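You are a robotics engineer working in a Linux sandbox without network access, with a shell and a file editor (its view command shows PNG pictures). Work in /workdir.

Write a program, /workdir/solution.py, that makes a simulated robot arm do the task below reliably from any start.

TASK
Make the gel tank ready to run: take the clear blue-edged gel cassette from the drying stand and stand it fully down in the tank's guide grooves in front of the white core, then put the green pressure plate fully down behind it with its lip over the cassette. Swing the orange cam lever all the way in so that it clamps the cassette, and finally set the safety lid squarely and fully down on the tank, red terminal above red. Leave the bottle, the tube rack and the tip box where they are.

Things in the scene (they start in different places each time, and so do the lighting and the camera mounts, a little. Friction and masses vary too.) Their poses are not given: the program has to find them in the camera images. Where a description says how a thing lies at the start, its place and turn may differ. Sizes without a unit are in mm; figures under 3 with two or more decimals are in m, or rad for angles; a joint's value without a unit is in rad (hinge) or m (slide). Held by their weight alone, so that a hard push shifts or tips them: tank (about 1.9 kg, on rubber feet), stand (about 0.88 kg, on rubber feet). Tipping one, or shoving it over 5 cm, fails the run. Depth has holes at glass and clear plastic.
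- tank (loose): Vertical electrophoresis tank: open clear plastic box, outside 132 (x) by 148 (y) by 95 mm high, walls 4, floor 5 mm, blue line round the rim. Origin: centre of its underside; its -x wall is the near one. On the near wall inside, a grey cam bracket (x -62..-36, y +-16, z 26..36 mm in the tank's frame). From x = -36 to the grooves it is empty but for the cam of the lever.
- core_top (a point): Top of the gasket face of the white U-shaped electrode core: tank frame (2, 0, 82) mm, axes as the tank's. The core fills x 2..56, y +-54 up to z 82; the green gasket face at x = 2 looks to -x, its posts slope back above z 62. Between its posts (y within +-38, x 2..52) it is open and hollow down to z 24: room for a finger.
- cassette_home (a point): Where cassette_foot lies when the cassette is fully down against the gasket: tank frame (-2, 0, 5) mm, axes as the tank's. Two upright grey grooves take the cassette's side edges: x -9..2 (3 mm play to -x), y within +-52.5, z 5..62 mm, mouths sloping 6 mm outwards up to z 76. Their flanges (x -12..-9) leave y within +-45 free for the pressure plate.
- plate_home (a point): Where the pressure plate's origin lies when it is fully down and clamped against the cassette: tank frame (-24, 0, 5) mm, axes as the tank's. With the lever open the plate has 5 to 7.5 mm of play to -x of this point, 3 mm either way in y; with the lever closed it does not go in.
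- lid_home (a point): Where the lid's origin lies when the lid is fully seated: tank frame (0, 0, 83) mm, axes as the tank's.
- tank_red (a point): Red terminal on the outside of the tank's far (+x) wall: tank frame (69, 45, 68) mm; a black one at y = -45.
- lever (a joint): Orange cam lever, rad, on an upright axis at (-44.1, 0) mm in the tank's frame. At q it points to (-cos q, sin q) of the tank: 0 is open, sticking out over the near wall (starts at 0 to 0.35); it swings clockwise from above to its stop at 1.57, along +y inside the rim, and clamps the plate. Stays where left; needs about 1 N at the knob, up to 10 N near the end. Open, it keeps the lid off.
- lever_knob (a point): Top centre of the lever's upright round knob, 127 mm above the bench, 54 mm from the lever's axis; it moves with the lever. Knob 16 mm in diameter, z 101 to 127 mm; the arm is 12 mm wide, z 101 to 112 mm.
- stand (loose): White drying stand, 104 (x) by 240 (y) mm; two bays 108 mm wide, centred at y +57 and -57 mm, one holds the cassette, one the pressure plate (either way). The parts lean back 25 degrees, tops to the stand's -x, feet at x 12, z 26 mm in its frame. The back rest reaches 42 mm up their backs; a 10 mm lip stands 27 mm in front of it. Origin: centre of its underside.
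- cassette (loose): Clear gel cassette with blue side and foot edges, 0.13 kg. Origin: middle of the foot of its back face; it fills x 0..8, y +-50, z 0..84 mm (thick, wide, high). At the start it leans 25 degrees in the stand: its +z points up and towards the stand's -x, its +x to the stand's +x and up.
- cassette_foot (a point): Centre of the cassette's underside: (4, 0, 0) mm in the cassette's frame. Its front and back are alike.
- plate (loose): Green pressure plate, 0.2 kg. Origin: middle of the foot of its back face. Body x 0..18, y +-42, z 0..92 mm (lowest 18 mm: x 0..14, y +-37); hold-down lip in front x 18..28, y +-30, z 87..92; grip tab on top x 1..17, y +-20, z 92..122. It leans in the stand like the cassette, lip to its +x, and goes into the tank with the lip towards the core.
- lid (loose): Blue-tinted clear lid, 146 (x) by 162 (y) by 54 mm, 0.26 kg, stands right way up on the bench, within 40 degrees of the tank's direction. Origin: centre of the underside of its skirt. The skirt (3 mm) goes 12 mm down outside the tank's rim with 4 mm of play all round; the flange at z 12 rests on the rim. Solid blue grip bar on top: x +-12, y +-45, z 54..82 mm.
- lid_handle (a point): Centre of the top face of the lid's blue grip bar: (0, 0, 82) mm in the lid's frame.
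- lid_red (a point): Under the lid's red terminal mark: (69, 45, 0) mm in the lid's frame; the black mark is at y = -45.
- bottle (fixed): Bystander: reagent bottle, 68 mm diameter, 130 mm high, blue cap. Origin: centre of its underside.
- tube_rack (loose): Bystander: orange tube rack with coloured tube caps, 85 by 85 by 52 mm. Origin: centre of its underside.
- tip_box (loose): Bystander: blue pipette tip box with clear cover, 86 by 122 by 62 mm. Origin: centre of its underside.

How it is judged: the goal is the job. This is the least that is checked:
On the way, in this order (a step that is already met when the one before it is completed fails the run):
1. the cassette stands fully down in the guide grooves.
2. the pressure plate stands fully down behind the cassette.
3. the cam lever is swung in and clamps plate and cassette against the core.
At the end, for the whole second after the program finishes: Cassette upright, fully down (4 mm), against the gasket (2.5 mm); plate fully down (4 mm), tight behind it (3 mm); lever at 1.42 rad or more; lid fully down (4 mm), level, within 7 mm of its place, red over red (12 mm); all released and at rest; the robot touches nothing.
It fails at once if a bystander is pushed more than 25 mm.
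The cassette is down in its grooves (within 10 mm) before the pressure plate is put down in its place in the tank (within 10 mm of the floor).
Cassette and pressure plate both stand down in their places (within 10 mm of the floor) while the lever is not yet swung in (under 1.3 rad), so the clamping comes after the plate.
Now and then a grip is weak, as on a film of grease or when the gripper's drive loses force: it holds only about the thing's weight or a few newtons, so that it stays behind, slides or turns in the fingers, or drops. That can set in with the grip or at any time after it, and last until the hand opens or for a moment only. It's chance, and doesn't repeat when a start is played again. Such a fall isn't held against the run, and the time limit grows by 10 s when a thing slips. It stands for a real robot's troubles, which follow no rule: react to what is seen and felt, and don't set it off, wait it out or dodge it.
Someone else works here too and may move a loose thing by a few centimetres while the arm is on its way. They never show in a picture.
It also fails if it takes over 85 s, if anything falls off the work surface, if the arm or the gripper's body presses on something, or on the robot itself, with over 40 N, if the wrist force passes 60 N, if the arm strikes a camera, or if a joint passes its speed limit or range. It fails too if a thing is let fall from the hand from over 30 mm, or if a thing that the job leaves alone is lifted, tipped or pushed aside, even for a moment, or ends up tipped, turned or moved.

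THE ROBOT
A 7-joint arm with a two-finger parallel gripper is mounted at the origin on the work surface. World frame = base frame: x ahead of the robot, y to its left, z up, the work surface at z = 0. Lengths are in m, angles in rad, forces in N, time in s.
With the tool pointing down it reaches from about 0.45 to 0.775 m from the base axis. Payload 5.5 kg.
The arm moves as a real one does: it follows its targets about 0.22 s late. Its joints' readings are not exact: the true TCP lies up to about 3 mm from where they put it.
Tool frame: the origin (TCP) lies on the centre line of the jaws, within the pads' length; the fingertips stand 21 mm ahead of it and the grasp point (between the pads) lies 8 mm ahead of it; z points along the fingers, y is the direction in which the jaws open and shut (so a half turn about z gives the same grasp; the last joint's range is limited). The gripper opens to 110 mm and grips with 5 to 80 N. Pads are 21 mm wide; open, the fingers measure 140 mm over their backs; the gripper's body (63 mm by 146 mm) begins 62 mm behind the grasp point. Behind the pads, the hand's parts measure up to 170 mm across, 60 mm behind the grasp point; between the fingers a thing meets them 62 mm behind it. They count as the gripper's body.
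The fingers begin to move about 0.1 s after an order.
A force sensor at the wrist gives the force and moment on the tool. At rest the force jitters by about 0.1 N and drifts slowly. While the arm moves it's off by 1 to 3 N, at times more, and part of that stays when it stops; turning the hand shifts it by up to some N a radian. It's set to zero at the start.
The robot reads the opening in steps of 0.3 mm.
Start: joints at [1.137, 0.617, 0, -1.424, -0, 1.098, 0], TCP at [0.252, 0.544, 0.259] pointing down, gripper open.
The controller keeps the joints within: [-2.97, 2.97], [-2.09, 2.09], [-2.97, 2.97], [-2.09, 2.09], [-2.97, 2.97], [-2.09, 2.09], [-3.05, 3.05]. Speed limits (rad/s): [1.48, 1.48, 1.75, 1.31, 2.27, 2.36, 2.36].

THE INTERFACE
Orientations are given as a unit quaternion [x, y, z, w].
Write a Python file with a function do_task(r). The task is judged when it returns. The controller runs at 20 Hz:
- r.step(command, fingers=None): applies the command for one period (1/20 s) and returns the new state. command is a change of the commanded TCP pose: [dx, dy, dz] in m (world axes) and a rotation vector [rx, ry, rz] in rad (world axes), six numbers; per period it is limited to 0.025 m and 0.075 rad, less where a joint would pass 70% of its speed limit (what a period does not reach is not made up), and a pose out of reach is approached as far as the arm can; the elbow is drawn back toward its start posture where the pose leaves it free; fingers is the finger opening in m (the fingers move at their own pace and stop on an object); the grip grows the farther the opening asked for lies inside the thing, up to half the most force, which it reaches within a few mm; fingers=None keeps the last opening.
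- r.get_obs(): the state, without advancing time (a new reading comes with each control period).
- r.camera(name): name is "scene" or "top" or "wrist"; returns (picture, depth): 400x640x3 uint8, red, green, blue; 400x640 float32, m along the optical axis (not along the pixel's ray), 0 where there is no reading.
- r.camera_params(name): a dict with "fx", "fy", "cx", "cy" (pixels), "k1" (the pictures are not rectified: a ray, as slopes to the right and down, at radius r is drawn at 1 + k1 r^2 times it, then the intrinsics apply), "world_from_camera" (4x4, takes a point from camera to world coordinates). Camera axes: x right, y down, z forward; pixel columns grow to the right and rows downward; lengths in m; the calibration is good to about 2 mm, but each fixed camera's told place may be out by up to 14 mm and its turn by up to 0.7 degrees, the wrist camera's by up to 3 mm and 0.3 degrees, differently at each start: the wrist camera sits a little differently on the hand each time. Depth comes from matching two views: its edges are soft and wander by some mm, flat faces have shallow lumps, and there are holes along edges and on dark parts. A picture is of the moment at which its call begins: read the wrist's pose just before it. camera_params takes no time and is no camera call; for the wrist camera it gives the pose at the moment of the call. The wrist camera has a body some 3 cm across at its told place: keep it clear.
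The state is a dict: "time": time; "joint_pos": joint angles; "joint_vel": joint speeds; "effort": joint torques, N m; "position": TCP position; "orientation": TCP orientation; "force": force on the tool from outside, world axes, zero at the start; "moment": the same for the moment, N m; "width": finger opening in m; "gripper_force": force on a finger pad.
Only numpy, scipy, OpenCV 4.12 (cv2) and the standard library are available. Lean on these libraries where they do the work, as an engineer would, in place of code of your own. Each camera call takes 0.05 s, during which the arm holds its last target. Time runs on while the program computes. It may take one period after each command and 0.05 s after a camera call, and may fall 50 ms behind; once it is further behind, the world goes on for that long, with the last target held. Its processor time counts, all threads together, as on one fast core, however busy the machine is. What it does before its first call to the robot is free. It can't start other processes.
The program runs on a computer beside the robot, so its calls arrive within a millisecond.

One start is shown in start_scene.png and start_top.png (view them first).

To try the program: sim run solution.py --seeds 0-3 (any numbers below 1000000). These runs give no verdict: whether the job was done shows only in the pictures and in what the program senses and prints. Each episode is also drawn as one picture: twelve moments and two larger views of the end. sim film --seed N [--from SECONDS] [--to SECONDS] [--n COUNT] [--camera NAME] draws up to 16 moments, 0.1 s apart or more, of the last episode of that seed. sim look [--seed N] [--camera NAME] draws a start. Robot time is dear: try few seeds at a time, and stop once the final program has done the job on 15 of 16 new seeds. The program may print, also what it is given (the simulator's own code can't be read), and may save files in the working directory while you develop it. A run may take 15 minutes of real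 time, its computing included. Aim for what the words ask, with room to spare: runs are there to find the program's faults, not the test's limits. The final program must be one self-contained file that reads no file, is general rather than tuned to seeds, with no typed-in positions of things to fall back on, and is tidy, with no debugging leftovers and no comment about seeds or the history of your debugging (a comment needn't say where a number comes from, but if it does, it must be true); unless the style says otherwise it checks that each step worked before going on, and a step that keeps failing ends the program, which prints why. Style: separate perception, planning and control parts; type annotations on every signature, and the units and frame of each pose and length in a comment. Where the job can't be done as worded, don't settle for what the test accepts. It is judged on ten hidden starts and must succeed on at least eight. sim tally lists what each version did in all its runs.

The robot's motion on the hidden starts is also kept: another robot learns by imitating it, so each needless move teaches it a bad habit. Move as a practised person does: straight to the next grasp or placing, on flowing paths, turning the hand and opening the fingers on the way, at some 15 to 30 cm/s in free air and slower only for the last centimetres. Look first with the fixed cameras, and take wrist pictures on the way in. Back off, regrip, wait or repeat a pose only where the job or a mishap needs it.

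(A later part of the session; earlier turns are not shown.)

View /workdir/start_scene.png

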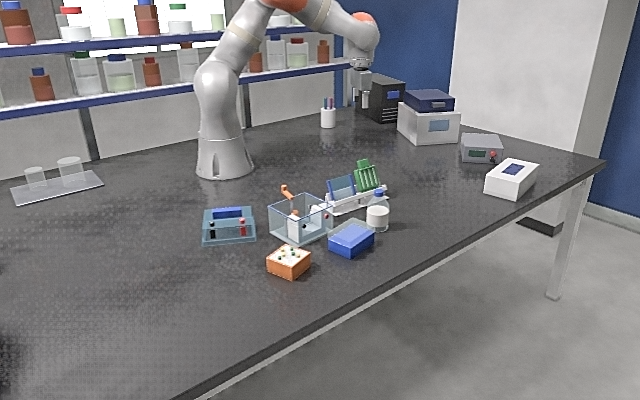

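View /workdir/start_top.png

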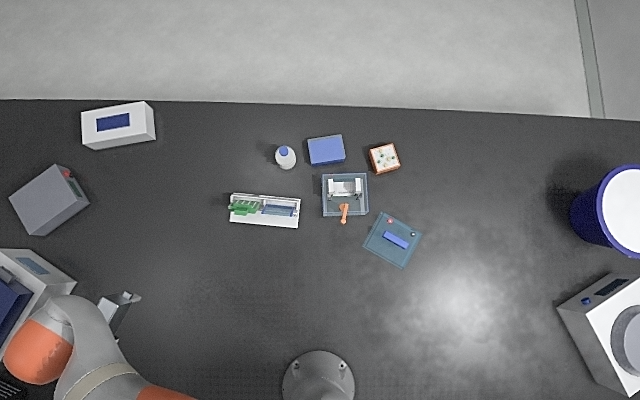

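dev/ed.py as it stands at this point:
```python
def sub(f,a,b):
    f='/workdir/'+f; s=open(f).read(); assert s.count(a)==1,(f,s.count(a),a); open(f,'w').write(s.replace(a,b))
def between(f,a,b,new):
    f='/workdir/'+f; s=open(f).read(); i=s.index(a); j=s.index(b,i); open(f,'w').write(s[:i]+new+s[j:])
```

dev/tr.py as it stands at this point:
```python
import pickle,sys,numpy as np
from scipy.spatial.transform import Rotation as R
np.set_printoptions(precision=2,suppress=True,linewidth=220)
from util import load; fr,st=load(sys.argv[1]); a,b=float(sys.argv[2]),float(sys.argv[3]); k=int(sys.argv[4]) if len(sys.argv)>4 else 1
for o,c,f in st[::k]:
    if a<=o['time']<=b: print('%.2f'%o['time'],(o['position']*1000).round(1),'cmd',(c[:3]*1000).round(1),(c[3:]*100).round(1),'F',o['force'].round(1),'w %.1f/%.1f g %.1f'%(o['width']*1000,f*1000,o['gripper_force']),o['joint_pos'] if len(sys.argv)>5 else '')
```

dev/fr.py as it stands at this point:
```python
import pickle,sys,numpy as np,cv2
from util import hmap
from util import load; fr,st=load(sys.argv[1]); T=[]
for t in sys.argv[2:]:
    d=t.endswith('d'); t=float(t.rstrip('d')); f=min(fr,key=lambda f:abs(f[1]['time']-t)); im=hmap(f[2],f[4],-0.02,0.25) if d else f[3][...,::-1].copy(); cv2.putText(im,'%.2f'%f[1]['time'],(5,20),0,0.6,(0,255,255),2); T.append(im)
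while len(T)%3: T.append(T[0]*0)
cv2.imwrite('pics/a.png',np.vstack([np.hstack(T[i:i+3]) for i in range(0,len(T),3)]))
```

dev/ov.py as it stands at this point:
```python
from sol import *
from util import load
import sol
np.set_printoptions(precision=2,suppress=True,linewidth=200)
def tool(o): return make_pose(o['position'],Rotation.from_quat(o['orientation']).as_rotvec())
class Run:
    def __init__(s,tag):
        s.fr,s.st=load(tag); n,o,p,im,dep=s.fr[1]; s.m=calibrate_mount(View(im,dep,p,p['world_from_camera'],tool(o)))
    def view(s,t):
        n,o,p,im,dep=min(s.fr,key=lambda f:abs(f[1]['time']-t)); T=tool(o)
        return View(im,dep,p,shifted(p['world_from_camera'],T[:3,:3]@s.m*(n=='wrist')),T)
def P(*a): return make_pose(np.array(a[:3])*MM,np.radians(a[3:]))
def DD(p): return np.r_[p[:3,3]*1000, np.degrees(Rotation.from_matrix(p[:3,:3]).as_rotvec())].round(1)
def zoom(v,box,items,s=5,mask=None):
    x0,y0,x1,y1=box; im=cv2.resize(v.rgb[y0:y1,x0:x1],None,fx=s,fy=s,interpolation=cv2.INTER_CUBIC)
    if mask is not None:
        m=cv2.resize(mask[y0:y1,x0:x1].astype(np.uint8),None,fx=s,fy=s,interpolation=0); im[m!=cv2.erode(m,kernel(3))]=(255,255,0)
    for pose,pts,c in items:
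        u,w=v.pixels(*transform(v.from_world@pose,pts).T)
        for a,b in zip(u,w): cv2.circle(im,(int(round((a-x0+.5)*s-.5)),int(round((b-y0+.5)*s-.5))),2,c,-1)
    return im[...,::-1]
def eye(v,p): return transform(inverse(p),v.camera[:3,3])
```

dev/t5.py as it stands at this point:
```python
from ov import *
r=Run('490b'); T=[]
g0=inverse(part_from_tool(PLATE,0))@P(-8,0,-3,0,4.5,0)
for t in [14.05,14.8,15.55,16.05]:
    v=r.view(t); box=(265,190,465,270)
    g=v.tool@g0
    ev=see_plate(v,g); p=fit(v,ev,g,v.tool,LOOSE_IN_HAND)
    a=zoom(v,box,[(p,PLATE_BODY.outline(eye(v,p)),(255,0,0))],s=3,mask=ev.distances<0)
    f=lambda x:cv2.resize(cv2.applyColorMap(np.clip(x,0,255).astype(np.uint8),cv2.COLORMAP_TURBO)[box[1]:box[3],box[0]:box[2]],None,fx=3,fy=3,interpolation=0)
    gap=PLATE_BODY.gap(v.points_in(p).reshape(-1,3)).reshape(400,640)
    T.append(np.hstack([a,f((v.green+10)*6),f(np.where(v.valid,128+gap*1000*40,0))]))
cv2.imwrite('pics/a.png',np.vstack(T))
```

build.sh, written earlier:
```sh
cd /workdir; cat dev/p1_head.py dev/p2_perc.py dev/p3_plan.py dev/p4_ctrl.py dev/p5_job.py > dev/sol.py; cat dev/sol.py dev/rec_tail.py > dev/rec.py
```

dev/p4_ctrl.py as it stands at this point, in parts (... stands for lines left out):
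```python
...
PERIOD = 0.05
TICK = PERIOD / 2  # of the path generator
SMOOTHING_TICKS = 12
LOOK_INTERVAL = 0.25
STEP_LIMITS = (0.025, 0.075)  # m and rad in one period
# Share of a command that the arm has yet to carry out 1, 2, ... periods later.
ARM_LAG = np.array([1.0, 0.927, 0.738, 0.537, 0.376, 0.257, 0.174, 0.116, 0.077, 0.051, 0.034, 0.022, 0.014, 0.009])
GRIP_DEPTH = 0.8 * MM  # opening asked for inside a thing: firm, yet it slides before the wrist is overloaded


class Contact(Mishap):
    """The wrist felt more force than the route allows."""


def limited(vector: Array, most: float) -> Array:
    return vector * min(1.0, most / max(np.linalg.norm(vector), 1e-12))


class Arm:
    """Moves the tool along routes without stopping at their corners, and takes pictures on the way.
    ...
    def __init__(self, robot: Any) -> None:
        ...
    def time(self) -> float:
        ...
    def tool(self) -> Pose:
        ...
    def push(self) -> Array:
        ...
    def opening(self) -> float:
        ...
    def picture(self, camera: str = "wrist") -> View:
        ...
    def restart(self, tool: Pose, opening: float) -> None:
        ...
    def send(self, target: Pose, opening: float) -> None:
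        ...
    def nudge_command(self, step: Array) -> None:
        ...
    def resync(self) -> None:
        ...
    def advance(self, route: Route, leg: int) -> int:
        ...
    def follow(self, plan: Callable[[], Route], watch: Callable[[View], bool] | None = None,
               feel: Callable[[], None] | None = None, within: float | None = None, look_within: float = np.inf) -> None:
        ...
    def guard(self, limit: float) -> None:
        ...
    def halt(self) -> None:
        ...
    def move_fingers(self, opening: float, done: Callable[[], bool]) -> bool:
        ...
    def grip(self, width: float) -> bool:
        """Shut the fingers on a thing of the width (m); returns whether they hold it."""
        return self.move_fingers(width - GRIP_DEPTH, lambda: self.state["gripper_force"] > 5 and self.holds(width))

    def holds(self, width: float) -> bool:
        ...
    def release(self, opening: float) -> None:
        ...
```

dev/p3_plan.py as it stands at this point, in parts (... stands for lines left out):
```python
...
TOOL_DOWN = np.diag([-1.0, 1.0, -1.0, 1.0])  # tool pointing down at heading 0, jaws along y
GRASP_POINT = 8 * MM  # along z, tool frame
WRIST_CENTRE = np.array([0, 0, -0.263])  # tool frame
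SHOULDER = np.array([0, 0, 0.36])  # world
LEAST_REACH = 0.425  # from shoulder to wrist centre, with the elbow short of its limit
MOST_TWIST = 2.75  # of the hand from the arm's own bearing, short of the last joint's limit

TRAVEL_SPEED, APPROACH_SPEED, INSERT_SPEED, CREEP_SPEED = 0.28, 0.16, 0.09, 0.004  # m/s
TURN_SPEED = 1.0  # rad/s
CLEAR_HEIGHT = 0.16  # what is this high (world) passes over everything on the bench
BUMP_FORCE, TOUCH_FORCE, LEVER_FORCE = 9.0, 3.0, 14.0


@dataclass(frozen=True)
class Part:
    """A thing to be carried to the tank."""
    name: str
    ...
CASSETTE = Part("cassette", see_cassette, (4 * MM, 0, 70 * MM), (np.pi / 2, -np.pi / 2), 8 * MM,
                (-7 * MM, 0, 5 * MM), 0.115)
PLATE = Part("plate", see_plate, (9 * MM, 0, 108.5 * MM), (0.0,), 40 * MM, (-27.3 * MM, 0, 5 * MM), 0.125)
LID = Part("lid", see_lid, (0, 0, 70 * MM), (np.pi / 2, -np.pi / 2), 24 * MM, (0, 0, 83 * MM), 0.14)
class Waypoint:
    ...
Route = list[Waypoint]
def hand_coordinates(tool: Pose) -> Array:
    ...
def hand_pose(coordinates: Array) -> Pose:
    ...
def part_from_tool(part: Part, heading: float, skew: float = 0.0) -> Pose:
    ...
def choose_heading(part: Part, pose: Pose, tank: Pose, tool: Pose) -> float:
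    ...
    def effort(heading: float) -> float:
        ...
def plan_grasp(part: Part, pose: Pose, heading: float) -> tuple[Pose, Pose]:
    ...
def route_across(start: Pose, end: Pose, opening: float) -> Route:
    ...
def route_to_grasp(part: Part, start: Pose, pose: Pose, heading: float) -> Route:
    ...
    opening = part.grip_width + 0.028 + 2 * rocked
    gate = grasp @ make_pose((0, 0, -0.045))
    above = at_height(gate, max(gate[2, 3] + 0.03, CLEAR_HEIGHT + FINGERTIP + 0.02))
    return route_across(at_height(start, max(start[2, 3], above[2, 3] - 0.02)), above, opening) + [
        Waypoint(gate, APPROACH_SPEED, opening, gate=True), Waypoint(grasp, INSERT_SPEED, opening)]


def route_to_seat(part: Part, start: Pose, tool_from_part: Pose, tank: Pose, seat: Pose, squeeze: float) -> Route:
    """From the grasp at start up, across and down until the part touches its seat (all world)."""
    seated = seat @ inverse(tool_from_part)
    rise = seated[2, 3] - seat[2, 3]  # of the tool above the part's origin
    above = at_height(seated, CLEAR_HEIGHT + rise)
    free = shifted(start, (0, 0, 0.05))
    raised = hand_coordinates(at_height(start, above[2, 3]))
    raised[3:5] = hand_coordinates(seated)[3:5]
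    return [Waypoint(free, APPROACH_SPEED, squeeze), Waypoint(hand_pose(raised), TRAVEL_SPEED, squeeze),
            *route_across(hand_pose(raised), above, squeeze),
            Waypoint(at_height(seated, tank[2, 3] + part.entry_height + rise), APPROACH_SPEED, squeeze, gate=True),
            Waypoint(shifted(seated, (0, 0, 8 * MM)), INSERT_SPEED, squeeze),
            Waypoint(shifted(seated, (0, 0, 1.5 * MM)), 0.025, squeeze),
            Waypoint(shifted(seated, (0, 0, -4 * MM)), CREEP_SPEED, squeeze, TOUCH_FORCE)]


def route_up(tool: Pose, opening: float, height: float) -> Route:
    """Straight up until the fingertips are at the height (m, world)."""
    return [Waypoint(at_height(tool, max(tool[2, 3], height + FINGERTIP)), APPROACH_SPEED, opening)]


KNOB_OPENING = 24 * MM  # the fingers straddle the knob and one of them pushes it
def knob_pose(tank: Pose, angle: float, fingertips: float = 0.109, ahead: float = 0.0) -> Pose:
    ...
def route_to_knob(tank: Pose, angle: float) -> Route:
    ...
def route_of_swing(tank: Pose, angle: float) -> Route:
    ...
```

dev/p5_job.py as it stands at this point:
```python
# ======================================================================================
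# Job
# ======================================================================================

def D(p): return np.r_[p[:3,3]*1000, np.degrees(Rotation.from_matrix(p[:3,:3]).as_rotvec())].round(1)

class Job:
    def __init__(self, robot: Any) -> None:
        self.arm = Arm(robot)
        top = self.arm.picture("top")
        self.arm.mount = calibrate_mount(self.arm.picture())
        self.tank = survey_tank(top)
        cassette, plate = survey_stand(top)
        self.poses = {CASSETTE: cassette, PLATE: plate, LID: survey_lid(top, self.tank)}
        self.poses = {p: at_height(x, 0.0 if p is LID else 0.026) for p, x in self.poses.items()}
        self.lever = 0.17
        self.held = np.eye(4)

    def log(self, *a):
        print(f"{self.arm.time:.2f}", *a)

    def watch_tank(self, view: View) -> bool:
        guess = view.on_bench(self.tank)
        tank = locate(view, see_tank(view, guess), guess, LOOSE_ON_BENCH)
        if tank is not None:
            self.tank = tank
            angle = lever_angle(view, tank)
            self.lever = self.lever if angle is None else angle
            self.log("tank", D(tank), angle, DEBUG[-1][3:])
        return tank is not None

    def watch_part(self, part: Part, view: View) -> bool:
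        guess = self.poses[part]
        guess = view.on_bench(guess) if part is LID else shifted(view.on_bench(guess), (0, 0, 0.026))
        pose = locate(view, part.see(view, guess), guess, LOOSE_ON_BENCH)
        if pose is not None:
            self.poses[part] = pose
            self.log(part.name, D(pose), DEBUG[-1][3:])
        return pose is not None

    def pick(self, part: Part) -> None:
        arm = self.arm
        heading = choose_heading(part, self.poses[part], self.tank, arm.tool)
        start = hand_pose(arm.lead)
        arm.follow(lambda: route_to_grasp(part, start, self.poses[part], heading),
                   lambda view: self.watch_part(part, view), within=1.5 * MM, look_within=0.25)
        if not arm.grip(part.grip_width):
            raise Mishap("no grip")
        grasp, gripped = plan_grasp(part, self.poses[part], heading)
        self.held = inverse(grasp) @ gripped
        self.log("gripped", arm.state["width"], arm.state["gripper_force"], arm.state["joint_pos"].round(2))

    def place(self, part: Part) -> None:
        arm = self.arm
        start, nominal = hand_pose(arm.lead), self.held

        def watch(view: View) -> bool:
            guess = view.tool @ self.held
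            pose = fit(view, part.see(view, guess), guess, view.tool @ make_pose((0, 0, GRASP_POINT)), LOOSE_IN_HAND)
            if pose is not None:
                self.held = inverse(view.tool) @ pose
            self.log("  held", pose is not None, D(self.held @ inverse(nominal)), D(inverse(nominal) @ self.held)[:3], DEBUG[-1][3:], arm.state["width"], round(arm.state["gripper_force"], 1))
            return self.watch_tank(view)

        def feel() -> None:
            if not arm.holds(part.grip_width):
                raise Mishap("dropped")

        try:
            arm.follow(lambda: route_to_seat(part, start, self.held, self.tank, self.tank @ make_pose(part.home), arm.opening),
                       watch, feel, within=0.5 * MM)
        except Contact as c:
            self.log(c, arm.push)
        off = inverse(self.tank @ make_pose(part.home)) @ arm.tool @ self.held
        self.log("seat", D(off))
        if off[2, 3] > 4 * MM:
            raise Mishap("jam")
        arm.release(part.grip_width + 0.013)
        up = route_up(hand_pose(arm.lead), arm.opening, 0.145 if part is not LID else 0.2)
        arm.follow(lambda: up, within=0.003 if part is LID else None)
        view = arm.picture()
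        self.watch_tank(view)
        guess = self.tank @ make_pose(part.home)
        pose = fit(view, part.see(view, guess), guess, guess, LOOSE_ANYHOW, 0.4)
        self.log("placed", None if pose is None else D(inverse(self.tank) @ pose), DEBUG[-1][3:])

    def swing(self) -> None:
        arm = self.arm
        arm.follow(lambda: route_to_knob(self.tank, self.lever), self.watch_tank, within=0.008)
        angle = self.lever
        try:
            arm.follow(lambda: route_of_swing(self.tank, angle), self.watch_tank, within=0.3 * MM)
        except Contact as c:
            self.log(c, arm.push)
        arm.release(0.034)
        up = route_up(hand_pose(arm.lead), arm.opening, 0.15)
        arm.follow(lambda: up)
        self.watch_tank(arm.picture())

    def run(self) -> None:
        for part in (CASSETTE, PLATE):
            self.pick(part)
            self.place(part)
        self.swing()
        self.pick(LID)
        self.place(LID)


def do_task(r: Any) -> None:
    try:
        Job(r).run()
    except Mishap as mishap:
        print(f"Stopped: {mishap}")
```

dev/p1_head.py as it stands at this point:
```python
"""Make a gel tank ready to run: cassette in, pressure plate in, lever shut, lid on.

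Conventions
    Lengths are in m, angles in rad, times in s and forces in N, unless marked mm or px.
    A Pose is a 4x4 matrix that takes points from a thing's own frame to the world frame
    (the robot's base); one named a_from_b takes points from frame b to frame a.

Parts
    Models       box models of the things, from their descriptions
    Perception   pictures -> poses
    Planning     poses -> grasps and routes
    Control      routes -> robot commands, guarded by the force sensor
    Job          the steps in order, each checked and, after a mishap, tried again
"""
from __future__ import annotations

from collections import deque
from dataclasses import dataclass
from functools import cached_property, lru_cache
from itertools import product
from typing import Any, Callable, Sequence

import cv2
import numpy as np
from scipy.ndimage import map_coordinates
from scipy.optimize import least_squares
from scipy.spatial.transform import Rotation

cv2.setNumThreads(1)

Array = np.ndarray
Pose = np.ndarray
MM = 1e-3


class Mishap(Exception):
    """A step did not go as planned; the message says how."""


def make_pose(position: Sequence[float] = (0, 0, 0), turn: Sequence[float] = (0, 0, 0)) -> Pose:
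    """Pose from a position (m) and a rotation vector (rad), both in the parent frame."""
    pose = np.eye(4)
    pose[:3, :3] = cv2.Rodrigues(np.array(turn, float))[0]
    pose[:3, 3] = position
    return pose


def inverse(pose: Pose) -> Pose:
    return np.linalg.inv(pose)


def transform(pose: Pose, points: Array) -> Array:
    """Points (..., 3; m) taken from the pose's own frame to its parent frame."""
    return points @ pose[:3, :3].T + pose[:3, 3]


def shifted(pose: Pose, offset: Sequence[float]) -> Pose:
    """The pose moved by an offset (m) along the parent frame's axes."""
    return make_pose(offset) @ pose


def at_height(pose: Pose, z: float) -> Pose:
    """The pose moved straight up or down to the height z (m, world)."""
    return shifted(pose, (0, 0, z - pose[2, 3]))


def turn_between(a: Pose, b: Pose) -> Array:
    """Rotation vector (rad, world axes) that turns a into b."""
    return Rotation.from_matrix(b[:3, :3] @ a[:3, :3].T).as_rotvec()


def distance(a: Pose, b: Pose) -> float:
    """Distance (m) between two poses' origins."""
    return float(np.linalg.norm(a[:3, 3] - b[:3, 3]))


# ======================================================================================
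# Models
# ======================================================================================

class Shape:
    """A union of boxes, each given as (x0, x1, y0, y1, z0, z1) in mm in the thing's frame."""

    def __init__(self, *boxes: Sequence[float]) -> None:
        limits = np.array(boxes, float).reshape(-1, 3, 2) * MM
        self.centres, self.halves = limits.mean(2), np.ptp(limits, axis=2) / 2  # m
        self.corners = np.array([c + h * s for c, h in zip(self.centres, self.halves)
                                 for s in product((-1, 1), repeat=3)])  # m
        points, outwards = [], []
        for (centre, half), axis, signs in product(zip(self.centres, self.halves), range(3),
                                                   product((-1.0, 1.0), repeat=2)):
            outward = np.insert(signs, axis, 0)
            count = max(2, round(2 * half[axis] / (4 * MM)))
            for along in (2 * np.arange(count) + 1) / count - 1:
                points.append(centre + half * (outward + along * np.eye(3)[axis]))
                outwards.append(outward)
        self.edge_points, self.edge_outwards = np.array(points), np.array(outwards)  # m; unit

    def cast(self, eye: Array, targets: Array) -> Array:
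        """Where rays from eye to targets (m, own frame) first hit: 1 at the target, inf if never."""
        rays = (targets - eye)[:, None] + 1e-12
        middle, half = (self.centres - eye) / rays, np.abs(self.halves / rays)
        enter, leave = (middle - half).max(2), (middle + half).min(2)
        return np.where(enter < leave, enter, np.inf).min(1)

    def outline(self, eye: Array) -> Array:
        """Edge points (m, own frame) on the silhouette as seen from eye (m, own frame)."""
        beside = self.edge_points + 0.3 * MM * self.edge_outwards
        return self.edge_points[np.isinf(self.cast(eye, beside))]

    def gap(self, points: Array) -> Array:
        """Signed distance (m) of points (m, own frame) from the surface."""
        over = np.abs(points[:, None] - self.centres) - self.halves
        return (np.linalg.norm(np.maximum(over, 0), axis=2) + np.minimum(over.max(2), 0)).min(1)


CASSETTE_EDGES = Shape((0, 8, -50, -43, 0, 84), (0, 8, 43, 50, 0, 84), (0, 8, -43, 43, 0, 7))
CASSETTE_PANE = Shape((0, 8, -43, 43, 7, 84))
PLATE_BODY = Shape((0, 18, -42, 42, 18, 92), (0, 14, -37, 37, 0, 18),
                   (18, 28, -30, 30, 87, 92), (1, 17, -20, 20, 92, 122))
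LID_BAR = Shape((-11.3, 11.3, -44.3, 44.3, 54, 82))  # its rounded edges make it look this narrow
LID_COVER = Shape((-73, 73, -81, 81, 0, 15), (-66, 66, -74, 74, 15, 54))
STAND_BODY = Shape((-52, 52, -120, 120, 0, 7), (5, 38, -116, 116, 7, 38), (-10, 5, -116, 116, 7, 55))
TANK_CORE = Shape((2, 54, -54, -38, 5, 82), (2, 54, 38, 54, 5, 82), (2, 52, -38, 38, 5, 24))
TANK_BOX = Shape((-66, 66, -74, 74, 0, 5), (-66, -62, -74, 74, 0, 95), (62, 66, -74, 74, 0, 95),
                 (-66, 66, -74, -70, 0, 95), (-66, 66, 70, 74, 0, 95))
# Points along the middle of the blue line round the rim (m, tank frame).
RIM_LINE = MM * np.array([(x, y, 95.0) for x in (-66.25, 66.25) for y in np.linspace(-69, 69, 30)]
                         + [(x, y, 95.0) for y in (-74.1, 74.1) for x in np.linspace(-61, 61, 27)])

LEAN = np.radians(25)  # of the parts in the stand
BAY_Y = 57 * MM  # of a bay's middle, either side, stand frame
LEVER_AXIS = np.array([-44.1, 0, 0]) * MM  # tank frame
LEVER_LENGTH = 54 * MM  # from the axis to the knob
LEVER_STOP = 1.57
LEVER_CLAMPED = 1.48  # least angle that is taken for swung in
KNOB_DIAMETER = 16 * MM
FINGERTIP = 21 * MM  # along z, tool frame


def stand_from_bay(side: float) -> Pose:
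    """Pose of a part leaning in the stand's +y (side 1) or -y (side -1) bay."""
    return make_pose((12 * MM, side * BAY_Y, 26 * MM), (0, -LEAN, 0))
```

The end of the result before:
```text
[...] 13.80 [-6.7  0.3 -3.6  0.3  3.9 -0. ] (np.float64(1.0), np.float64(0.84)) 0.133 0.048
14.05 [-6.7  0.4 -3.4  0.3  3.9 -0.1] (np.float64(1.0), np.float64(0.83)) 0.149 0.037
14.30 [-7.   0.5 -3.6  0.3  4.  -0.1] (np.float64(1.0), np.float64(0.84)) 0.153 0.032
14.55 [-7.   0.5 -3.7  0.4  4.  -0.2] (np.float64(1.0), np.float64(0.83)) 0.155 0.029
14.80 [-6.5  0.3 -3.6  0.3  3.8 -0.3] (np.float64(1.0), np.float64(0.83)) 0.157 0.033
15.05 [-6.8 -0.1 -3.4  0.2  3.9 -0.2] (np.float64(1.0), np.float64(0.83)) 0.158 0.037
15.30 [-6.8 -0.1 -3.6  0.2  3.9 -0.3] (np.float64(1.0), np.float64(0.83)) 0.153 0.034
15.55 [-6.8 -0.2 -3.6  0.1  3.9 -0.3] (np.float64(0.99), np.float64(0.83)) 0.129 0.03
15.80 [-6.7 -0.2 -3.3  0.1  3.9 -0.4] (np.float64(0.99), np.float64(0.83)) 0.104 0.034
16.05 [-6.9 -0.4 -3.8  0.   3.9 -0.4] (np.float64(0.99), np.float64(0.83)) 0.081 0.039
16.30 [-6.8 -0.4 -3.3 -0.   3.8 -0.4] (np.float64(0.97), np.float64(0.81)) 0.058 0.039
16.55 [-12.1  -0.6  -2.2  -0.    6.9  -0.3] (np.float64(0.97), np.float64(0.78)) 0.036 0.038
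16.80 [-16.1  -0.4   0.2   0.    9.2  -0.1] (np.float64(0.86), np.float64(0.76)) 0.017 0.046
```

```bash
cd /workdir/dev; python3 - <<'E'
from ed import *
C='dev/p4_ctrl.py'
between(C,"GRIP_DEPTH = ","\n\n\nclass Contact","")
sub(C,"width - GRIP_DEPTH","width - FIRM_GRIP")
L='dev/p3_plan.py'
sub(L,"BUMP_FORCE, TOUCH","# How far inside a thing the fingers are asked to go. The light grip lets it slide, should it\n# meet something on its way down, before the wrist is overloaded.\nFIRM_GRIP, LIGHT_GRIP = 2.5 * MM, 0.35 * MM\nBUMP_FORCE, TOUCH")
between(L,"def route_to_seat","def route_up",'''def route_to_seat(part: Part, start: Pose, tool_from_part: Pose, tank: Pose, seat: Pose) -> Route:
    """From the grasp at start up, across and down until the part touches its seat (all world)."""
    firm, light = part.grip_width - FIRM_GRIP, part.grip_width - LIGHT_GRIP
    seated = seat @ inverse(tool_from_part)
    rise = seated[2, 3] - seat[2, 3]  # of the tool above the part's origin
    above = at_height(seated, CLEAR_HEIGHT + rise)
    entry = at_height(seated, tank[2, 3] + part.entry_height + rise)
    raised = hand_coordinates(at_height(start, above[2, 3]))
    raised[3:5] = hand_coordinates(seated)[3:5]
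    return [Waypoint(shifted(start, (0, 0, 0.05)), APPROACH_SPEED, firm),
            Waypoint(hand_pose(raised), TRAVEL_SPEED, firm),
            *route_across(hand_pose(raised), above, firm),
            Waypoint(entry, APPROACH_SPEED, firm, gate=True),
            Waypoint(shifted(entry, (0, 0, -0.015)), INSERT_SPEED, light),
            Waypoint(shifted(seated, (0, 0, 9 * MM)), INSERT_SPEED, light),
            Waypoint(shifted(seated, (0, 0, 2 * MM)), 0.025, light),
            Waypoint(shifted(seated, (0, 0, -4 * MM)), CREEP_SPEED, light, TOUCH_FORCE)]


''')
sub(L,"0.09, 0.004  # m/s","0.09, 0.005  # m/s")
J='dev/p5_job.py'
sub(J,", self.tank @ make_pose(part.home), arm.opening)",", self.tank @ make_pose(part.home))")
sub(J,'''            if pose is not None:
                self.held = inverse(view.tool) @ pose
''','''            if pose is not None and guess[2, 3] > 0.085 or False:
                pass
            inside = np.linalg.norm((guess - self.tank)[:2, 3]) < 0.05 and guess[2, 3] < part.entry_height - 0.025
            if pose is not None and not inside:
                share = 1.0 if distance(pose, guess) > 2.5 * MM else 0.3
                if share == 1: self.log("! slip", part.name, D(inverse(guess) @ pose), D(view.tool)[:3])
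                self.held = inverse(view.tool) @ blend(guess, pose, share)
''')
sub(J,'''            if pose is not None and guess[2, 3] > 0.085 or False:
                pass
''','')
sub(J,'self.log("seat"','self.log("! seat"');sub(J,'self.log("placed"','self.log("! placed"')
sub(J,'raise Mishap("dropped")','raise Mishap(f"dropped {part.name} {arm.time} {D(arm.tool)}")')
sub(J,"        self.watch_tank(arm.picture())\n","        self.watch_tank(arm.picture())\n        self.log('! lever', self.lever)\n")
sub('dev/p1_head.py',"def distance(a",'''def blend(a: Pose, b: Pose, share: float) -> Pose:
    """The pose that share of the way from a to b."""
    change = inverse(a) @ b
    return a @ make_pose(share * change[:3, 3], share * turn_between(np.eye(4), change))


def distance(a''')
E
cd ..; sh dev/build.sh; time sim run dev/rec.py --seeds 0; sed -n '/! seat/,$p' data/log_490b.txt | tail -n +28
```

```text
seed 0: ran (24.33 s, 0.08 s of it while the program computed)
  peaks (forces smoothed over 0.04 s; joint_speed as a share of its limit): {'wrist_N': 29.0, 'joint_speed': 0.6}
  printed:
    tag 490b
    8.98 ! seat [ 0.1 -0.3  1.5 -0.  -0.3 -0. ]
    9.73 ! placed [-6.6 -0.7  6.2 -0.4 -0.9 -0.5] (0.54, 0.54)
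    17.23 ! seat [ 0.3 -0.3  0.1 -0.1 -0.2 -0.1]
    17.73 ! placed [-35.   -1.    7.8  -0.5   5.9   0.7] (0.8, 0.76)
    Stopped: the arm cannot reach its target
seed 0 drawn, picture: /workdir/pics/film_21_0.png
1 run
15.48   held True [-0.9  0.  -0.6  0.1  0.6  0.3] [-0.2 -0.   0.7] (0.99, 0.83) 0.039893 19.5
15.48 tank [518.3  74.2  -3.1   0.    0.  -13.5] None (1.0, 0.7)
15.73   held True [-0.9  0.  -0.6  0.1  0.6  0.3] [-0.2 -0.   0.7] (1.0, 0.83) 0.039893 12.6
15.73 tank [518.3  74.3  -2.9   0.    0.  -13.5] None (1.0, 0.7)
15.98   held True [-0.9  0.  -0.6  0.1  0.6  0.3] [-0.2 -0.   0.7] (0.99, 0.86) 0.039893 12.6
15.98 tank [518.3  74.3  -2.9   0.    0.  -13.5] None (1.0, 0.72)
16.23   held True [-0.9  0.  -0.6  0.1  0.6  0.3] [-0.2 -0.   0.7] (1.0, 0.8) 0.039893 12.6
16.23 tank [518.2  74.3  -3.    0.    0.  -13.5] None (1.0, 0.75)
16.48   held True [-0.9  0.  -0.6  0.1  0.6  0.3] [-0.2 -0.   0.7] (0.85, 0.76) 0.039893 12.6
16.48 tank [518.2  74.4  -2.9   0.    0.  -13.5] None (1.0, 0.81)
16.73   held True [-0.9  0.  -0.6  0.1  0.6  0.3] [-0.2 -0.   0.7] (0.71, 0.78) 0.039893 12.6
16.73 tank [518.1  74.5  -2.8   0.    0.  -13.5] None (1.0, 0.69)
16.98   held True [-0.9  0.  -0.6  0.1  0.6  0.3] [-0.2 -0.   0.7] (0.72, 0.76) 0.039893 12.6
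16.98 tank [518.1  74.4  -2.8   0.    0.  -13.5] None (1.0, 0.68)
17.23 the hand met 9 N [-0.23  0.38 15.46]
17.23 ! seat [ 0.3 -0.3  0.1 -0.1 -0.2 -0.1]
17.73 tank [518.1  74.4  -2.8   0.    0.  -13.5] None (1.0, 0.67)
17.73 ! placed [-35.   -1.    7.8  -0.5   5.9   0.7] (0.8, 0.76)
17.98 tank [517.9  74.4  -2.9   0.    0.  -13.5] None (1.0, 0.8)
18.23 tank [518.1  74.5  -3.    0.    0.  -13.4] 0.17441254321879948 (1.0, 0.85)
18.48 tank [518.3  74.6  -2.9   0.    0.  -13.6] 0.15699649090784226 (1.0, 0.63)
18.73 tank [518.4  74.7  -2.9   0.    0.  -13.5] 0.16373641704884673 (0.98, 0.55)
18.98 tank [518.5  74.8  -2.8   0.    0.  -13.5] 0.1620929532913277 (0.98, 0.53)
19.23 tank [518.4  74.8  -2.8   0.    0.  -13.5] 0.16141062518163485 (0.98, 0.52)
19.48 tank [518.5  74.8  -2.8   0.    0.  -13.5] 0.3006814380221668 (0.98, 0.53)
19.73 tank [518.6  74.7  -2.7   0.    0.  -13.5] 0.5386864215973 (0.98, 0.55)
19.98 tank [518.6  74.6  -2.6   0.    0.  -13.4] 0.7858784707945636 (1.0, 0.54)
20.23 tank [518.8  74.5  -2.6   0.    0.  -13.5] 1.0288658719843025 (0.97, 0.54)
20.48 tank [518.8  74.4  -2.6   0.    0.  -13.4] 1.2680777146909152 (0.97, 0.55)
20.73 tank [519.   74.3  -2.6   0.    0.  -13.4] 1.413867063725167 (0.97, 0.57)
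20.98 tank [519.   74.3  -2.6   0.    0.  -13.4] 1.5009220165068986 (1.0, 0.57)
21.23 tank [519.   74.2  -2.6   0.    0.  -13.4] 1.5323807675288315 (1.0, 0.57)
21.48 tank [519.   74.2  -2.5   0.    0.  -13.4] 1.5608816535949797 (1.0, 0.57)
21.73 tank [519.1  74.2  -2.6   0.    0.  -13.4] 1.5767902425484037 (1.0, 0.58)
21.98 tank [519.2  74.2  -2.5   0.    0.  -13.4] 1.5760066026835369 (1.0, 0.59)
22.23 tank [519.3  74.2  -2.5   0.    0.  -13.4] 1.5757235532249478 (1.0, 0.58)
22.48 tank [519.5  74.2  -2.5   0.    0.  -13.5] 1.575228337227879 (1.0, 0.58)
22.73 tank [519.6  74.1  -2.6   0.    0.  -13.6] 1.5748569213039514 (1.0, 0.58)
22.98 tank [519.7  74.1  -2.6   0.    0.  -13.6] 1.5770368065094624 (1.0, 0.57)
Stopped: the arm cannot reach its target

real	2m30.925s
user	0m0.061s
sys	0m0.027s
```

```bash
cd /workdir; python3 dev/tr.py 490b 8.6 9.2; python3 dev/tr.py 490b 16.9 17.6;  python3 dev/tr.py 490b 17.6 23.2 2; python3 dev/fr.py 490b 17.7 18.2 18.7 19.2 20.2 21.7
```

View /workdir/pics/a.png

```text
8.68 [515.   75.   86.8] cmd [ 0.1  0.1 -0.8] [ 0.  0. -0.] F [-0.3 -0.  -1.8] w 8.0/7.7 g 12.9 
8.73 [515.1  75.   85.4] cmd [ 0.1  0.  -0.3] [0. 0. 0.] F [ 0.1  0.1 -1.1] w 8.0/7.7 g 12.9 
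8.78 [515.1  75.1  84.3] cmd [ 0.   0.  -0.2] [0. 0. 0.] F [ 0.2  0.2 -1.4] w 8.0/7.7 g 12.9 
8.83 [515.2  75.1  83.4] cmd [ 0.   0.  -0.3] [0. 0. 0.] F [-0.3  0.1 -1.4] w 8.0/7.7 g 12.9 
8.93 [515.4  75.2  82.3] cmd [ 0.   0.  -0.4] [0. 0. 0.] F [-3.4 -1.7 21.9] w 8.0/7.7 g 13.6 
8.98 [515.6  75.2  82.2] cmd [-0.5 -0.3  1.8] [-0.2 -0.4 -0.1] F [-4.1 -2.8 30. ] w 8.0/7.7 g 15.4 
9.03 [515.7  75.2  82.2] cmd [0. 0. 0.] [-0. -0. -0.] F [-4.4 -1.8 30.2] w 8.0/21.0 g 15.6 
9.08 [515.6  75.2  82.2] cmd [0. 0. 0.] [-0. -0. -0.] F [-4.2 -0.5 23. ] w 8.0/21.0 g 14.5 
9.13 [515.3  75.2  82.1] cmd [0. 0. 0.] [-0. -0. -0.] F [-0.8  0.  -0.3] w 15.2/21.0 g 0.0 
9.18 [515.1  75.1  82. ] cmd [ 0. -0.  1.] [-0.  0.  0.] F [-0.5  0.  -0. ] w 18.9/21.0 g 0.0 
16.93 [498.8  78.6 120.4] cmd [ 0.   0.  -0.3] [0. 0. 0.] F [ 1.2 -1.2 -2.4] w 39.9/39.7 g 12.6 
17.03 [498.9  78.7 119.3] cmd [ 0.   0.  -0.3] [0. 0. 0.] F [ 0.8 -1.1 -2. ] w 39.9/39.7 g 12.6 
17.08 [498.9  78.7 118.9] cmd [ 0.   0.  -0.2] [0. 0. 0.] F [ 1.  -1.  -1.9] w 39.9/39.7 g 12.6 
17.13 [499.   78.7 118.6] cmd [ 0.   0.  -0.2] [0. 0. 0.] F [ 0.9 -0.9 -2. ] w 39.9/39.7 g 12.6 
17.18 [499.   78.7 118.3] cmd [ 0.   0.  -0.4] [0. 0. 0.] F [ 0.6 -0.8  6.7] w 39.9/39.7 g 12.6 
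17.23 [499.2  78.8 118.2] cmd [-0.4 -0.2  1.3] [-0.2 -0.3 -0.1] F [ 0.6 -0.6 13.2] w 39.9/39.6 g 12.6 
17.28 [499.4  78.8 118.2] cmd [0. 0. 0.] [-0. -0. -0.] F [ 0.8 -0.5 13.8] w 39.9/53.0 g 12.6 
17.33 [499.3  78.8 118.2] cmd [0. 0. 0.] [-0. -0. -0.] F [ 0.5  0.  10.9] w 39.9/53.0 g 12.6 
17.38 [499.   78.7 118.1] cmd [0. 0. 0.] [-0. -0. -0.] F [ 0.8 -1.2 -0.3] w 47.1/53.0 g 0.0 
17.43 [498.9  78.7 118.1] cmd [0. 0. 1.] [-0. -0.  0.] F [ 0.8 -1.2 -0.2] w 50.8/53.0 g 0.0 
17.48 [498.8  78.6 118.2] cmd [0.  0.  2.3] [0. 0. 0.] F [ 0.8 -1.1 -0.6] w 52.2/53.0 g 0.0 
17.53 [498.8  78.6 118.6] cmd [0.  0.  3.7] [ 0. -0. -0.] F [ 0.9 -1.  -1.1] w 52.8/53.0 g 0.0 
17.58 [498.7  78.6 119.6] cmd [0. 0. 5.] [ 0. -0. -0.] F [ 0.8 -0.9 -0.9] w 52.8/53.0 g 0.0 
17.68 [498.7  78.6 124. ] cmd [0.  0.  7.6] [ 0. -0. -0.] F [ 0.3 -0.6 -1. ] w 53.1/53.0 g 0.0 
17.83 [498.6  78.7 136.4] cmd [-3.4  1.3  4.1] [ 0.   0.1 -0.8] F [ 1.4 -0.9 -1.1] w 53.1/50.9 g 0.0 
17.93 [496.1  79.6 147.2] cmd [-9.4  3.4  1.5] [ 0.1  0.2 -2.1] F [ 1.7 -1.   1. ] w 51.4/46.5 g 0.0 
18.08 [485.7  83.6 158.7] cmd [-7.5  2.7 -0.3] [ 0.   0.1 -1.7] F [ 2.3 -1.2  0.7] w 47.1/40.7 g 0.0 
18.18 [474.4  87.8 161.9] cmd [-10.7   3.9  -0.7] [ 0.1  0.2 -2.4] F [ 1.1 -2.  -0. ] w 41.9/35.0 g 0.0 
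18.33 [454.3  95.3 162.9] cmd [-3.8  1.4 -2.3] [ 0.   0.1 -0.9] F [ 1.1 -1.2  1.1] w 35.6/30.6 g 0.0 
18.43 [442.7  99.6 161.2] cmd [-1.5  0.6 -5.9] [ 0.   0.  -0.5] F [-0.4 -0.7  1. ] w 31.6/27.8 g 0.0 
18.58 [431.4 103.7 154.3] cmd [ 0.   0.  -4.4] [ 0.  -0.   0.1] F [-0.1 -0.7  0.9] w 28.1/25.9 g 0.0 
18.68 [428.1 104.9 147.5] cmd [ 0.  -0.  -4.3] [ 0.  -0.   0.2] F [ 0.1 -0.7  0.1] w 26.4/24.6 g 0.0 
18.83 [426.2 105.5 137. ] cmd [ 0.   0.  -0.8] [-0.  0.  0.] F [ 0.5 -0.5 -0.2] w 24.7/24.0 g 0.0 
18.93 [425.7 105.7 132.1] cmd [0.3 0.7 0. ] [-0.   0.  -0.2] F [ 0.9 -1.  -0.8] w 24.1/24.0 g 0.0 
19.08 [425.7 106.2 128.5] cmd [0.8 1.6 0. ] [-0.  0. -2.] F [ 0.5 -1.5 -0.4] w 24.1/24.0 g 0.0 
19.18 [426.4 107.6 127.6] cmd [2.1 3.4 0. ] [-0.   0.  -5.8] F [ 0.1 -1.7  0.3] w 24.1/24.0 g 0.0 
19.33 [428.8 111.9 127. ] cmd [1.7 2.1 0. ] [ 0. -0. -5.] F [-1.5 -2.7  0.2] w 24.1/24.0 g 0.8 
19.43 [431.3 115.6 126.9] cmd [2.9 2.8 0. ] [-0.   0.  -7.5] F [-1.6 -1.9  0.8] w 24.1/24.0 g 0.8 
19.58 [436.1 121.4 126.8] cmd [2.2 1.6 0. ] [-0. -0. -5.] F [-1.3 -1.8  0.5] w 24.1/24.0 g 0.8 
19.68 [439.9 125.  126.8] cmd [3.5 2.  0. ] [ 0.   0.  -7.5] F [-2.  -1.3  0.1] w 24.1/24.0 g 0.9 
19.83 [446.3 129.8 126.8] cmd [2.5 1.  0. ] [-0. -0. -5.] F [-2.2 -1.7 -0.5] w 24.1/24.0 g 0.8 
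19.93 [450.9 132.4 126.8] cmd [3.9 1.  0. ] [ 0.   0.  -7.5] F [-2.1 -1.3 -0.5] w 24.1/24.0 g 0.9 
20.08 [458.3 135.5 126.8] cmd [2.7 0.3 0. ] [-0. -0. -5.] F [-2.2 -1.  -1.6] w 24.1/24.0 g 0.9 
20.18 [463.5 136.9 126.8] cmd [3.7 0.1 0. ] [ 0.   0.  -6.9] F [-2.1 -1.1 -0.7] w 24.1/24.0 g 0.9 
20.33 [471.3 138.  126.9] cmd [ 1.8 -0.2 -0. ] [-0.  -0.  -3.3] F [-1.6 -1.3 -1.4] w 24.1/24.0 g 0.9 
20.43 [475.8 138.2 126.9] cmd [ 1.9 -0.3 -0. ] [ 0.   0.  -3.5] F [-1.7 -1.4 -1.7] w 24.1/24.0 g 0.9 
20.58 [481.3 138.  126.9] cmd [ 1.  -0.2  0. ] [-0.  -0.  -1.9] F [-2.  -2.1 -2.2] w 24.1/24.0 g 1.1 
20.68 [484.1 137.7 126.9] cmd [ 1.  -0.2  0. ] [ 0.   0.  -1.8] F [-2.2 -2.5 -2.6] w 24.1/24.0 g 1.2 
20.83 [487.3 137.1 127. ] cmd [ 0.2 -0.1  0. ] [-0.  -0.  -0.5] F [-2.7 -3.  -1.5] w 24.1/24.0 g 1.2 
20.93 [488.7 136.9 127. ] cmd [ 0.4 -0.1  0. ] [ 0.   0.  -0.7] F [-2.7 -2.8 -2.5] w 24.1/24.0 g 1.2 
21.08 [489.9 136.5 127. ] cmd [ 0.2 -0.1  0. ] [-0.  -0.  -0.4] F [-2.5 -2.7 -2.3] w 24.1/24.0 g 1.1 
21.18 [490.6 136.4 127. ] cmd [ 0.4 -0.1  0. ] [ 0.   0.  -0.7] F [-2.8 -2.1 -2. ] w 24.1/24.0 g 1.2 
21.33 [491.4 136.1 127. ] cmd [ 0.2 -0.1  0. ] [-0.  -0.  -0.4] F [-2.1 -2.  -2.1] w 24.1/24.0 g 1.1 
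21.43 [491.9 136.  127. ] cmd [ 0.3 -0.1  0. ] [ 0.   0.  -0.6] F [-2.4 -1.8 -2.2] w 24.1/24.0 g 1.1 
21.58 [492.6 135.8 127. ] cmd [ 0.1 -0.   0. ] [-0.  -0.  -0.2] F [-2.5 -1.4 -2.5] w 24.1/24.0 g 1.0 
21.68 [492.8 135.7 127. ] cmd [ 0. -0.  0.] [-0. -0. -0.] F [-4.9 -0.8 -1.7] w 24.1/24.0 g 2.4 
21.83 [492.9 135.6 127. ] cmd [ 0. -0. -0.] [0. 0. 0.] F [-7.2 -0.1 -0.3] w 24.1/24.0 g 3.6 
21.93 [493.  135.6 127. ] cmd [ 0. -0. -0.] [-0. -0.  0.] F [-6.4 -0.1 -0.5] w 24.1/24.0 g 3.3 
22.08 [493.1 135.5 127. ] cmd [0. 0. 0.] [-0. -0. -0.] F [-6.7  0.1 -0.3] w 24.1/24.0 g 3.4 
22.18 [493.2 135.5 127. ] cmd [0.1 0.  0. ] [ 0.  0. -0.] F [-6.7  0.2 -0.5] w 24.1/24.0 g 3.3 
22.33 [493.3 135.5 127. ] cmd [ 0. -0. -0.] [-0. -0. -0.] F [-6.5  0.1 -0.7] w 24.1/24.0 g 3.3 
22.43 [493.4 135.5 127. ] cmd [ 0. -0. -0.] [ 0.  0. -0.] F [-6.3  0.2 -0.7] w 24.1/24.0 g 3.2 
22.58 [493.5 135.5 127. ] cmd [ 0.  0. -0.] [-0. -0. -0.] F [-6.3  0.3 -1. ] w 24.1/24.0 g 3.3 
22.68 [493.5 135.5 127. ] cmd [ 0.1  0.  -0. ] [ 0.  0. -0.] F [-6.3  0.3 -1. ] w 24.1/24.0 g 3.3 
22.83 [493.6 135.5 127. ] cmd [ 0.  0. -0.] [-0. -0. -0.] F [-6.3  0.5 -0.5] w 24.1/24.0 g 3.3 
22.93 [493.7 135.5 127. ] cmd [ 0.1  0.  -0. ] [ 0.  0. -0.] F [-6.6  0.4 -0.7] w 24.1/24.0 g 3.3
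```

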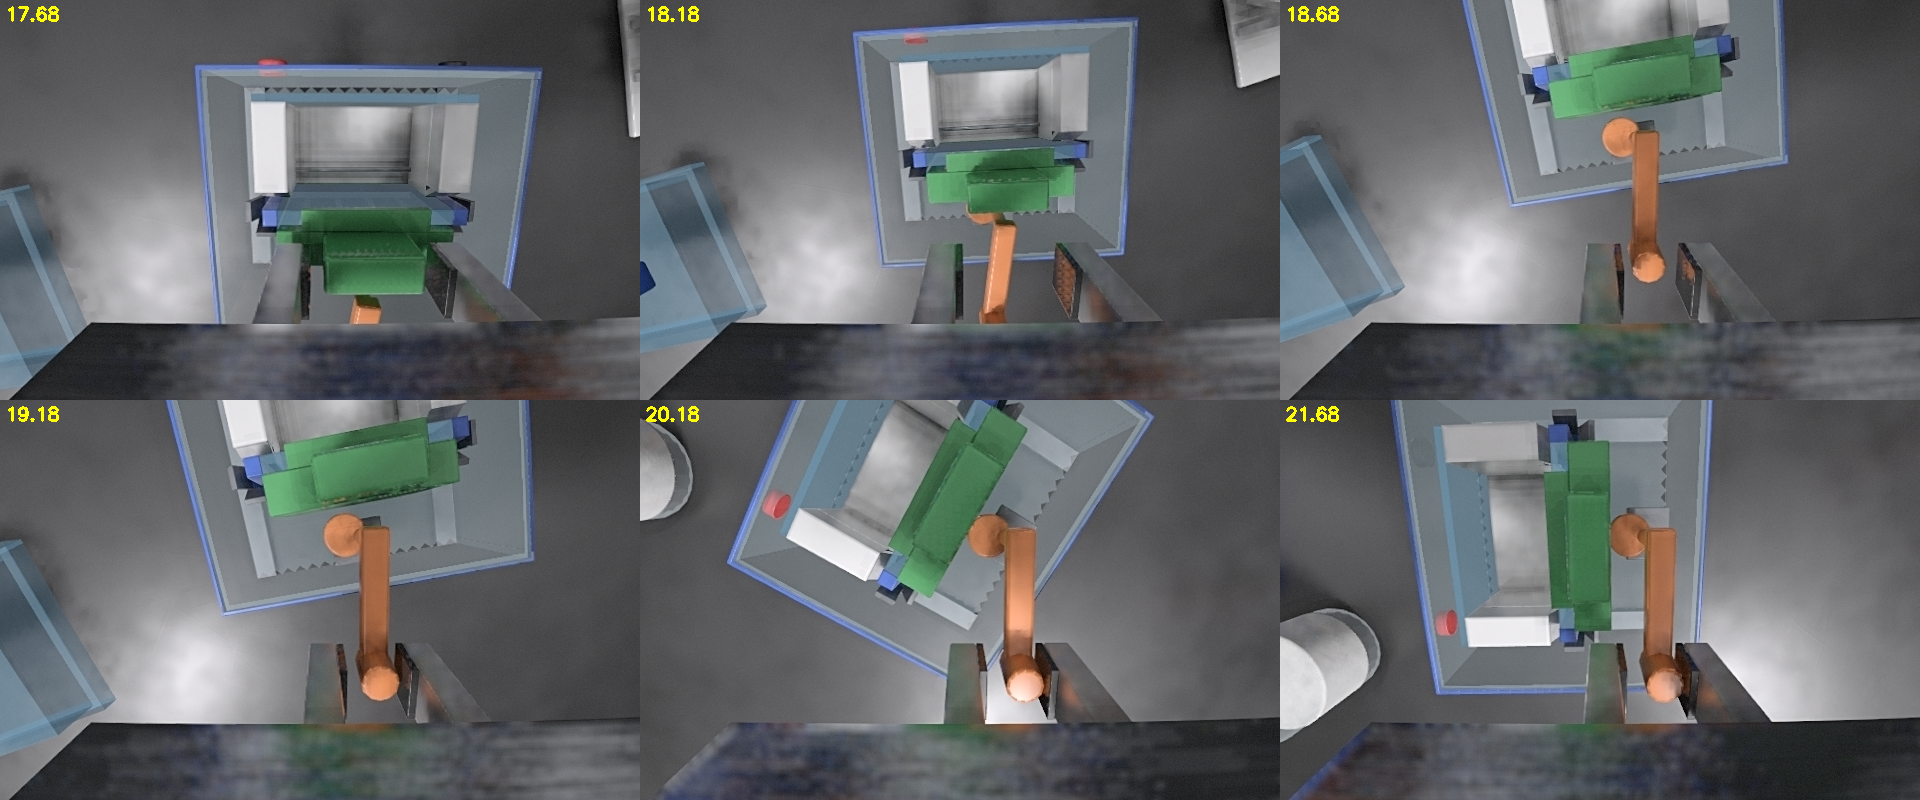

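```bash
cd /workdir; cat > dev/t5.py <<'E'
from ov import *
r=Run('490b'); tank=P(518.3,74.1,-2.8,0,0,-13.5)
for f in r.fr:
    t=f[1]['time']
    if 4<t<10.2 or 15<t<16.3:
        v=r.view(t); L=v.points_in(v.tool)*1000; m=v.valid&(v.blue>25)&(abs(L[...,0]+46.5)<2.5)&(abs(L[...,1])<2.5)&(L[...,2]<5)
        K=v.points_in(tank)*1000; k=v.valid&(v.blue>25)&(abs(K[...,0]+3)<2.5)&(abs(K[...,1]-46.5)<2.5)&(K[...,2]>80)
        c=v.valid&(abs(K[...,0]-30)<15)&(abs(K[...,1]-46)<4)&(abs(K[...,2]-82)<4)
        print('%.2f'%t,(v.tool[:3,3]*1000).round(1),'top in tool',np.median(L[m][:,2]) if m.sum() else None,'in tank',np.median(K[k][:,2]) if k.sum() else None,'core',np.median(K[c][:,2]) if c.sum() else None)
E
python3 dev/t5.py; head -24 data/log_490b.txt
```

```text
4.13 [ 527.1 -197.3  119.9] top in tool None in tank None core None
4.38 [ 534.5 -196.9  102.6] top in tool 0.8648933 in tank None core None
4.63 [ 537.4 -196.6   96.6] top in tool -5.599908 in tank None core None
5.08 [ 538.6 -196.9   95.8] top in tool -6.9209814 in tank None core None
5.33 [ 538.3 -196.8  101.1] top in tool -4.6833024 in tank None core None
5.58 [ 538.4 -197.1  129. ] top in tool -4.5764585 in tank None core None
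5.83 [ 539.4 -196.4  166.5] top in tool -4.6134996 in tank None core None
6.08 [ 539.3 -186.9  206.6] top in tool -4.6117544 in tank None core None
6.33 [ 536.2 -139.2  230.1] top in tool -4.584142 in tank None core None
6.58 [532.9 -72.8 235.7] top in tool -4.5981116 in tank None core None
6.83 [528.7  -3.6 236.4] top in tool -4.5137806 in tank None core 81.96113
7.08 [519.3  52.8 229.4] top in tool -4.5123057 in tank None core 82.066444
7.33 [514.8  71.  202.4] top in tool -4.6500874 in tank 192.7255 core 81.99242
7.58 [514.5  73.9 175.5] top in tool -4.504458 in tank 178.5108 core 82.18443
7.83 [514.7  74.5 152.4] top in tool -4.6589727 in tank 156.81357 core 82.27919
8.08 [514.8  74.7 129.9] top in tool -4.6252604 in tank 136.19002 core 82.28422
8.33 [514.9  74.8 107.6] top in tool -4.6449203 in tank 114.34322 core 82.302124
8.58 [515.   74.9  90.6] top in tool -4.594739 in tank 97.69699 core 82.36522
8.83 [515.2  75.1  83.4] top in tool -4.591609 in tank 90.61537 core 82.34418
9.68 [515.2  75.  115.7] top in tool None in tank 89.726 core 82.32566
15.18 [499.   65.2 260.6] top in tool None in tank 89.16962 core 82.389114
15.43 [498.3  76.2 233.6] top in tool None in tank 89.497955 core 82.35947
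15.68 [498.5  77.9 209.9] top in tool None in tank 89.74633 core 82.42522
15.93 [498.7  78.2 187.3] top in tool None in tank 89.66406 core 82.46094
16.18 [498.7  78.3 164.7] top in tool None in tank 89.73556 core 82.37379
3.43 cassette [ 566.7 -197.1   22.7    0.4  -25.     2. ] (0.87, 0.38)
3.68 cassette [ 567.2 -197.5   22.9    0.4  -25.     1.7] (0.93, 0.45)
3.93 cassette [ 567.5 -196.8   23.     0.4  -25.     1.9] (0.9, 0.45)
4.18 cassette [ 567.5 -196.1   23.     0.5  -25.     2.3] (0.98, 0.5)
4.43 cassette [ 567.8 -196.2   23.2    0.5  -25.     2.2] (0.96, 0.43)
4.68 cassette [ 567.9 -196.2   23.1    0.5  -25.     2.2] (0.93, 0.42)
5.03 gripped 0.007749 39.95092034339905 [-0.66  0.73  0.28 -1.91  0.19  0.15 -2.27]
5.13   held True [ 0.3  0.  -0.1 -0.1 -0.3  0. ] [-0.1  0.1  0.1] (0.94, 0.28) 0.007749 39.9
5.38   held True [ 0.4 -0.   0.4 -0.1 -0.4  0.1] [-0.1  0.1 -0.4] (0.92, 0.29) 0.007749 40.0
5.63   held True [ 0.6 -0.1  0.8 -0.1 -0.4  0.1] [-0.1  0.  -0.8] (0.84, 0.43) 0.007749 40.0
5.88   held True [ 0.7 -0.2  0.8 -0.2 -0.4  0.1] [-0.  -0.1 -0.8] (0.88, 0.41) 0.007749 40.0
6.13   held True [ 0.7 -0.1  0.9 -0.2 -0.3  0.1] [-0.1 -0.2 -0.9] (0.95, 0.44) 0.007749 40.0
6.38   held True [ 0.7 -0.1  0.8 -0.2 -0.3  0.1] [-0.2 -0.2 -0.8] (0.98, 0.48) 0.007749 40.0
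6.63   held True [ 0.7  0.   0.9 -0.3 -0.4  0.1] [-0.4 -0.1 -0.8] (1.0, 0.49) 0.007749 40.0
6.63 tank [517.2  73.4  -3.5   0.    0.  -13.7] None (1.0, 0.47)
6.88   held True [ 0.7  0.1  0.8 -0.3 -0.3  0.2] [-0.5 -0.3 -0.8] (0.93, 0.53) 0.007749 40.0
6.88 tank [517.5  73.1  -3.2   0.    0.  -13.5] 0.16411663312300206 (0.89, 0.66)
7.13   held True [ 0.8  0.2  1.  -0.3 -0.4  0.2] [-0.6 -0.3 -1. ] (0.97, 0.51) 0.007749 40.0
7.13 tank [517.9  73.4  -3.    0.    0.  -13.5] 0.17506055479836463 (0.97, 0.82)
7.38   held True [ 0.8  0.2  1.  -0.3 -0.3  0.2] [-0.6 -0.3 -0.9] (0.97, 0.49) 0.007749 40.0
7.38 tank [518.1  73.8  -3.    0.    0.  -13.5] 0.18499327681773764 (0.98, 0.8)
7.63   held True [ 0.7  0.2  0.5 -0.3 -0.3  0.2] [-0.7 -0.4 -0.5] (1.0, 0.48) 0.008036 12.9
7.63 tank [518.2  73.8  -3.    0.    0.  -13.5] 0.19364316822336772 (0.99, 0.78)
7.88   held True [ 0.7  0.2  0.5 -0.3 -0.3  0.2] [-0.7 -0.4 -0.5] (0.97, 0.48) 0.008036 12.9
```

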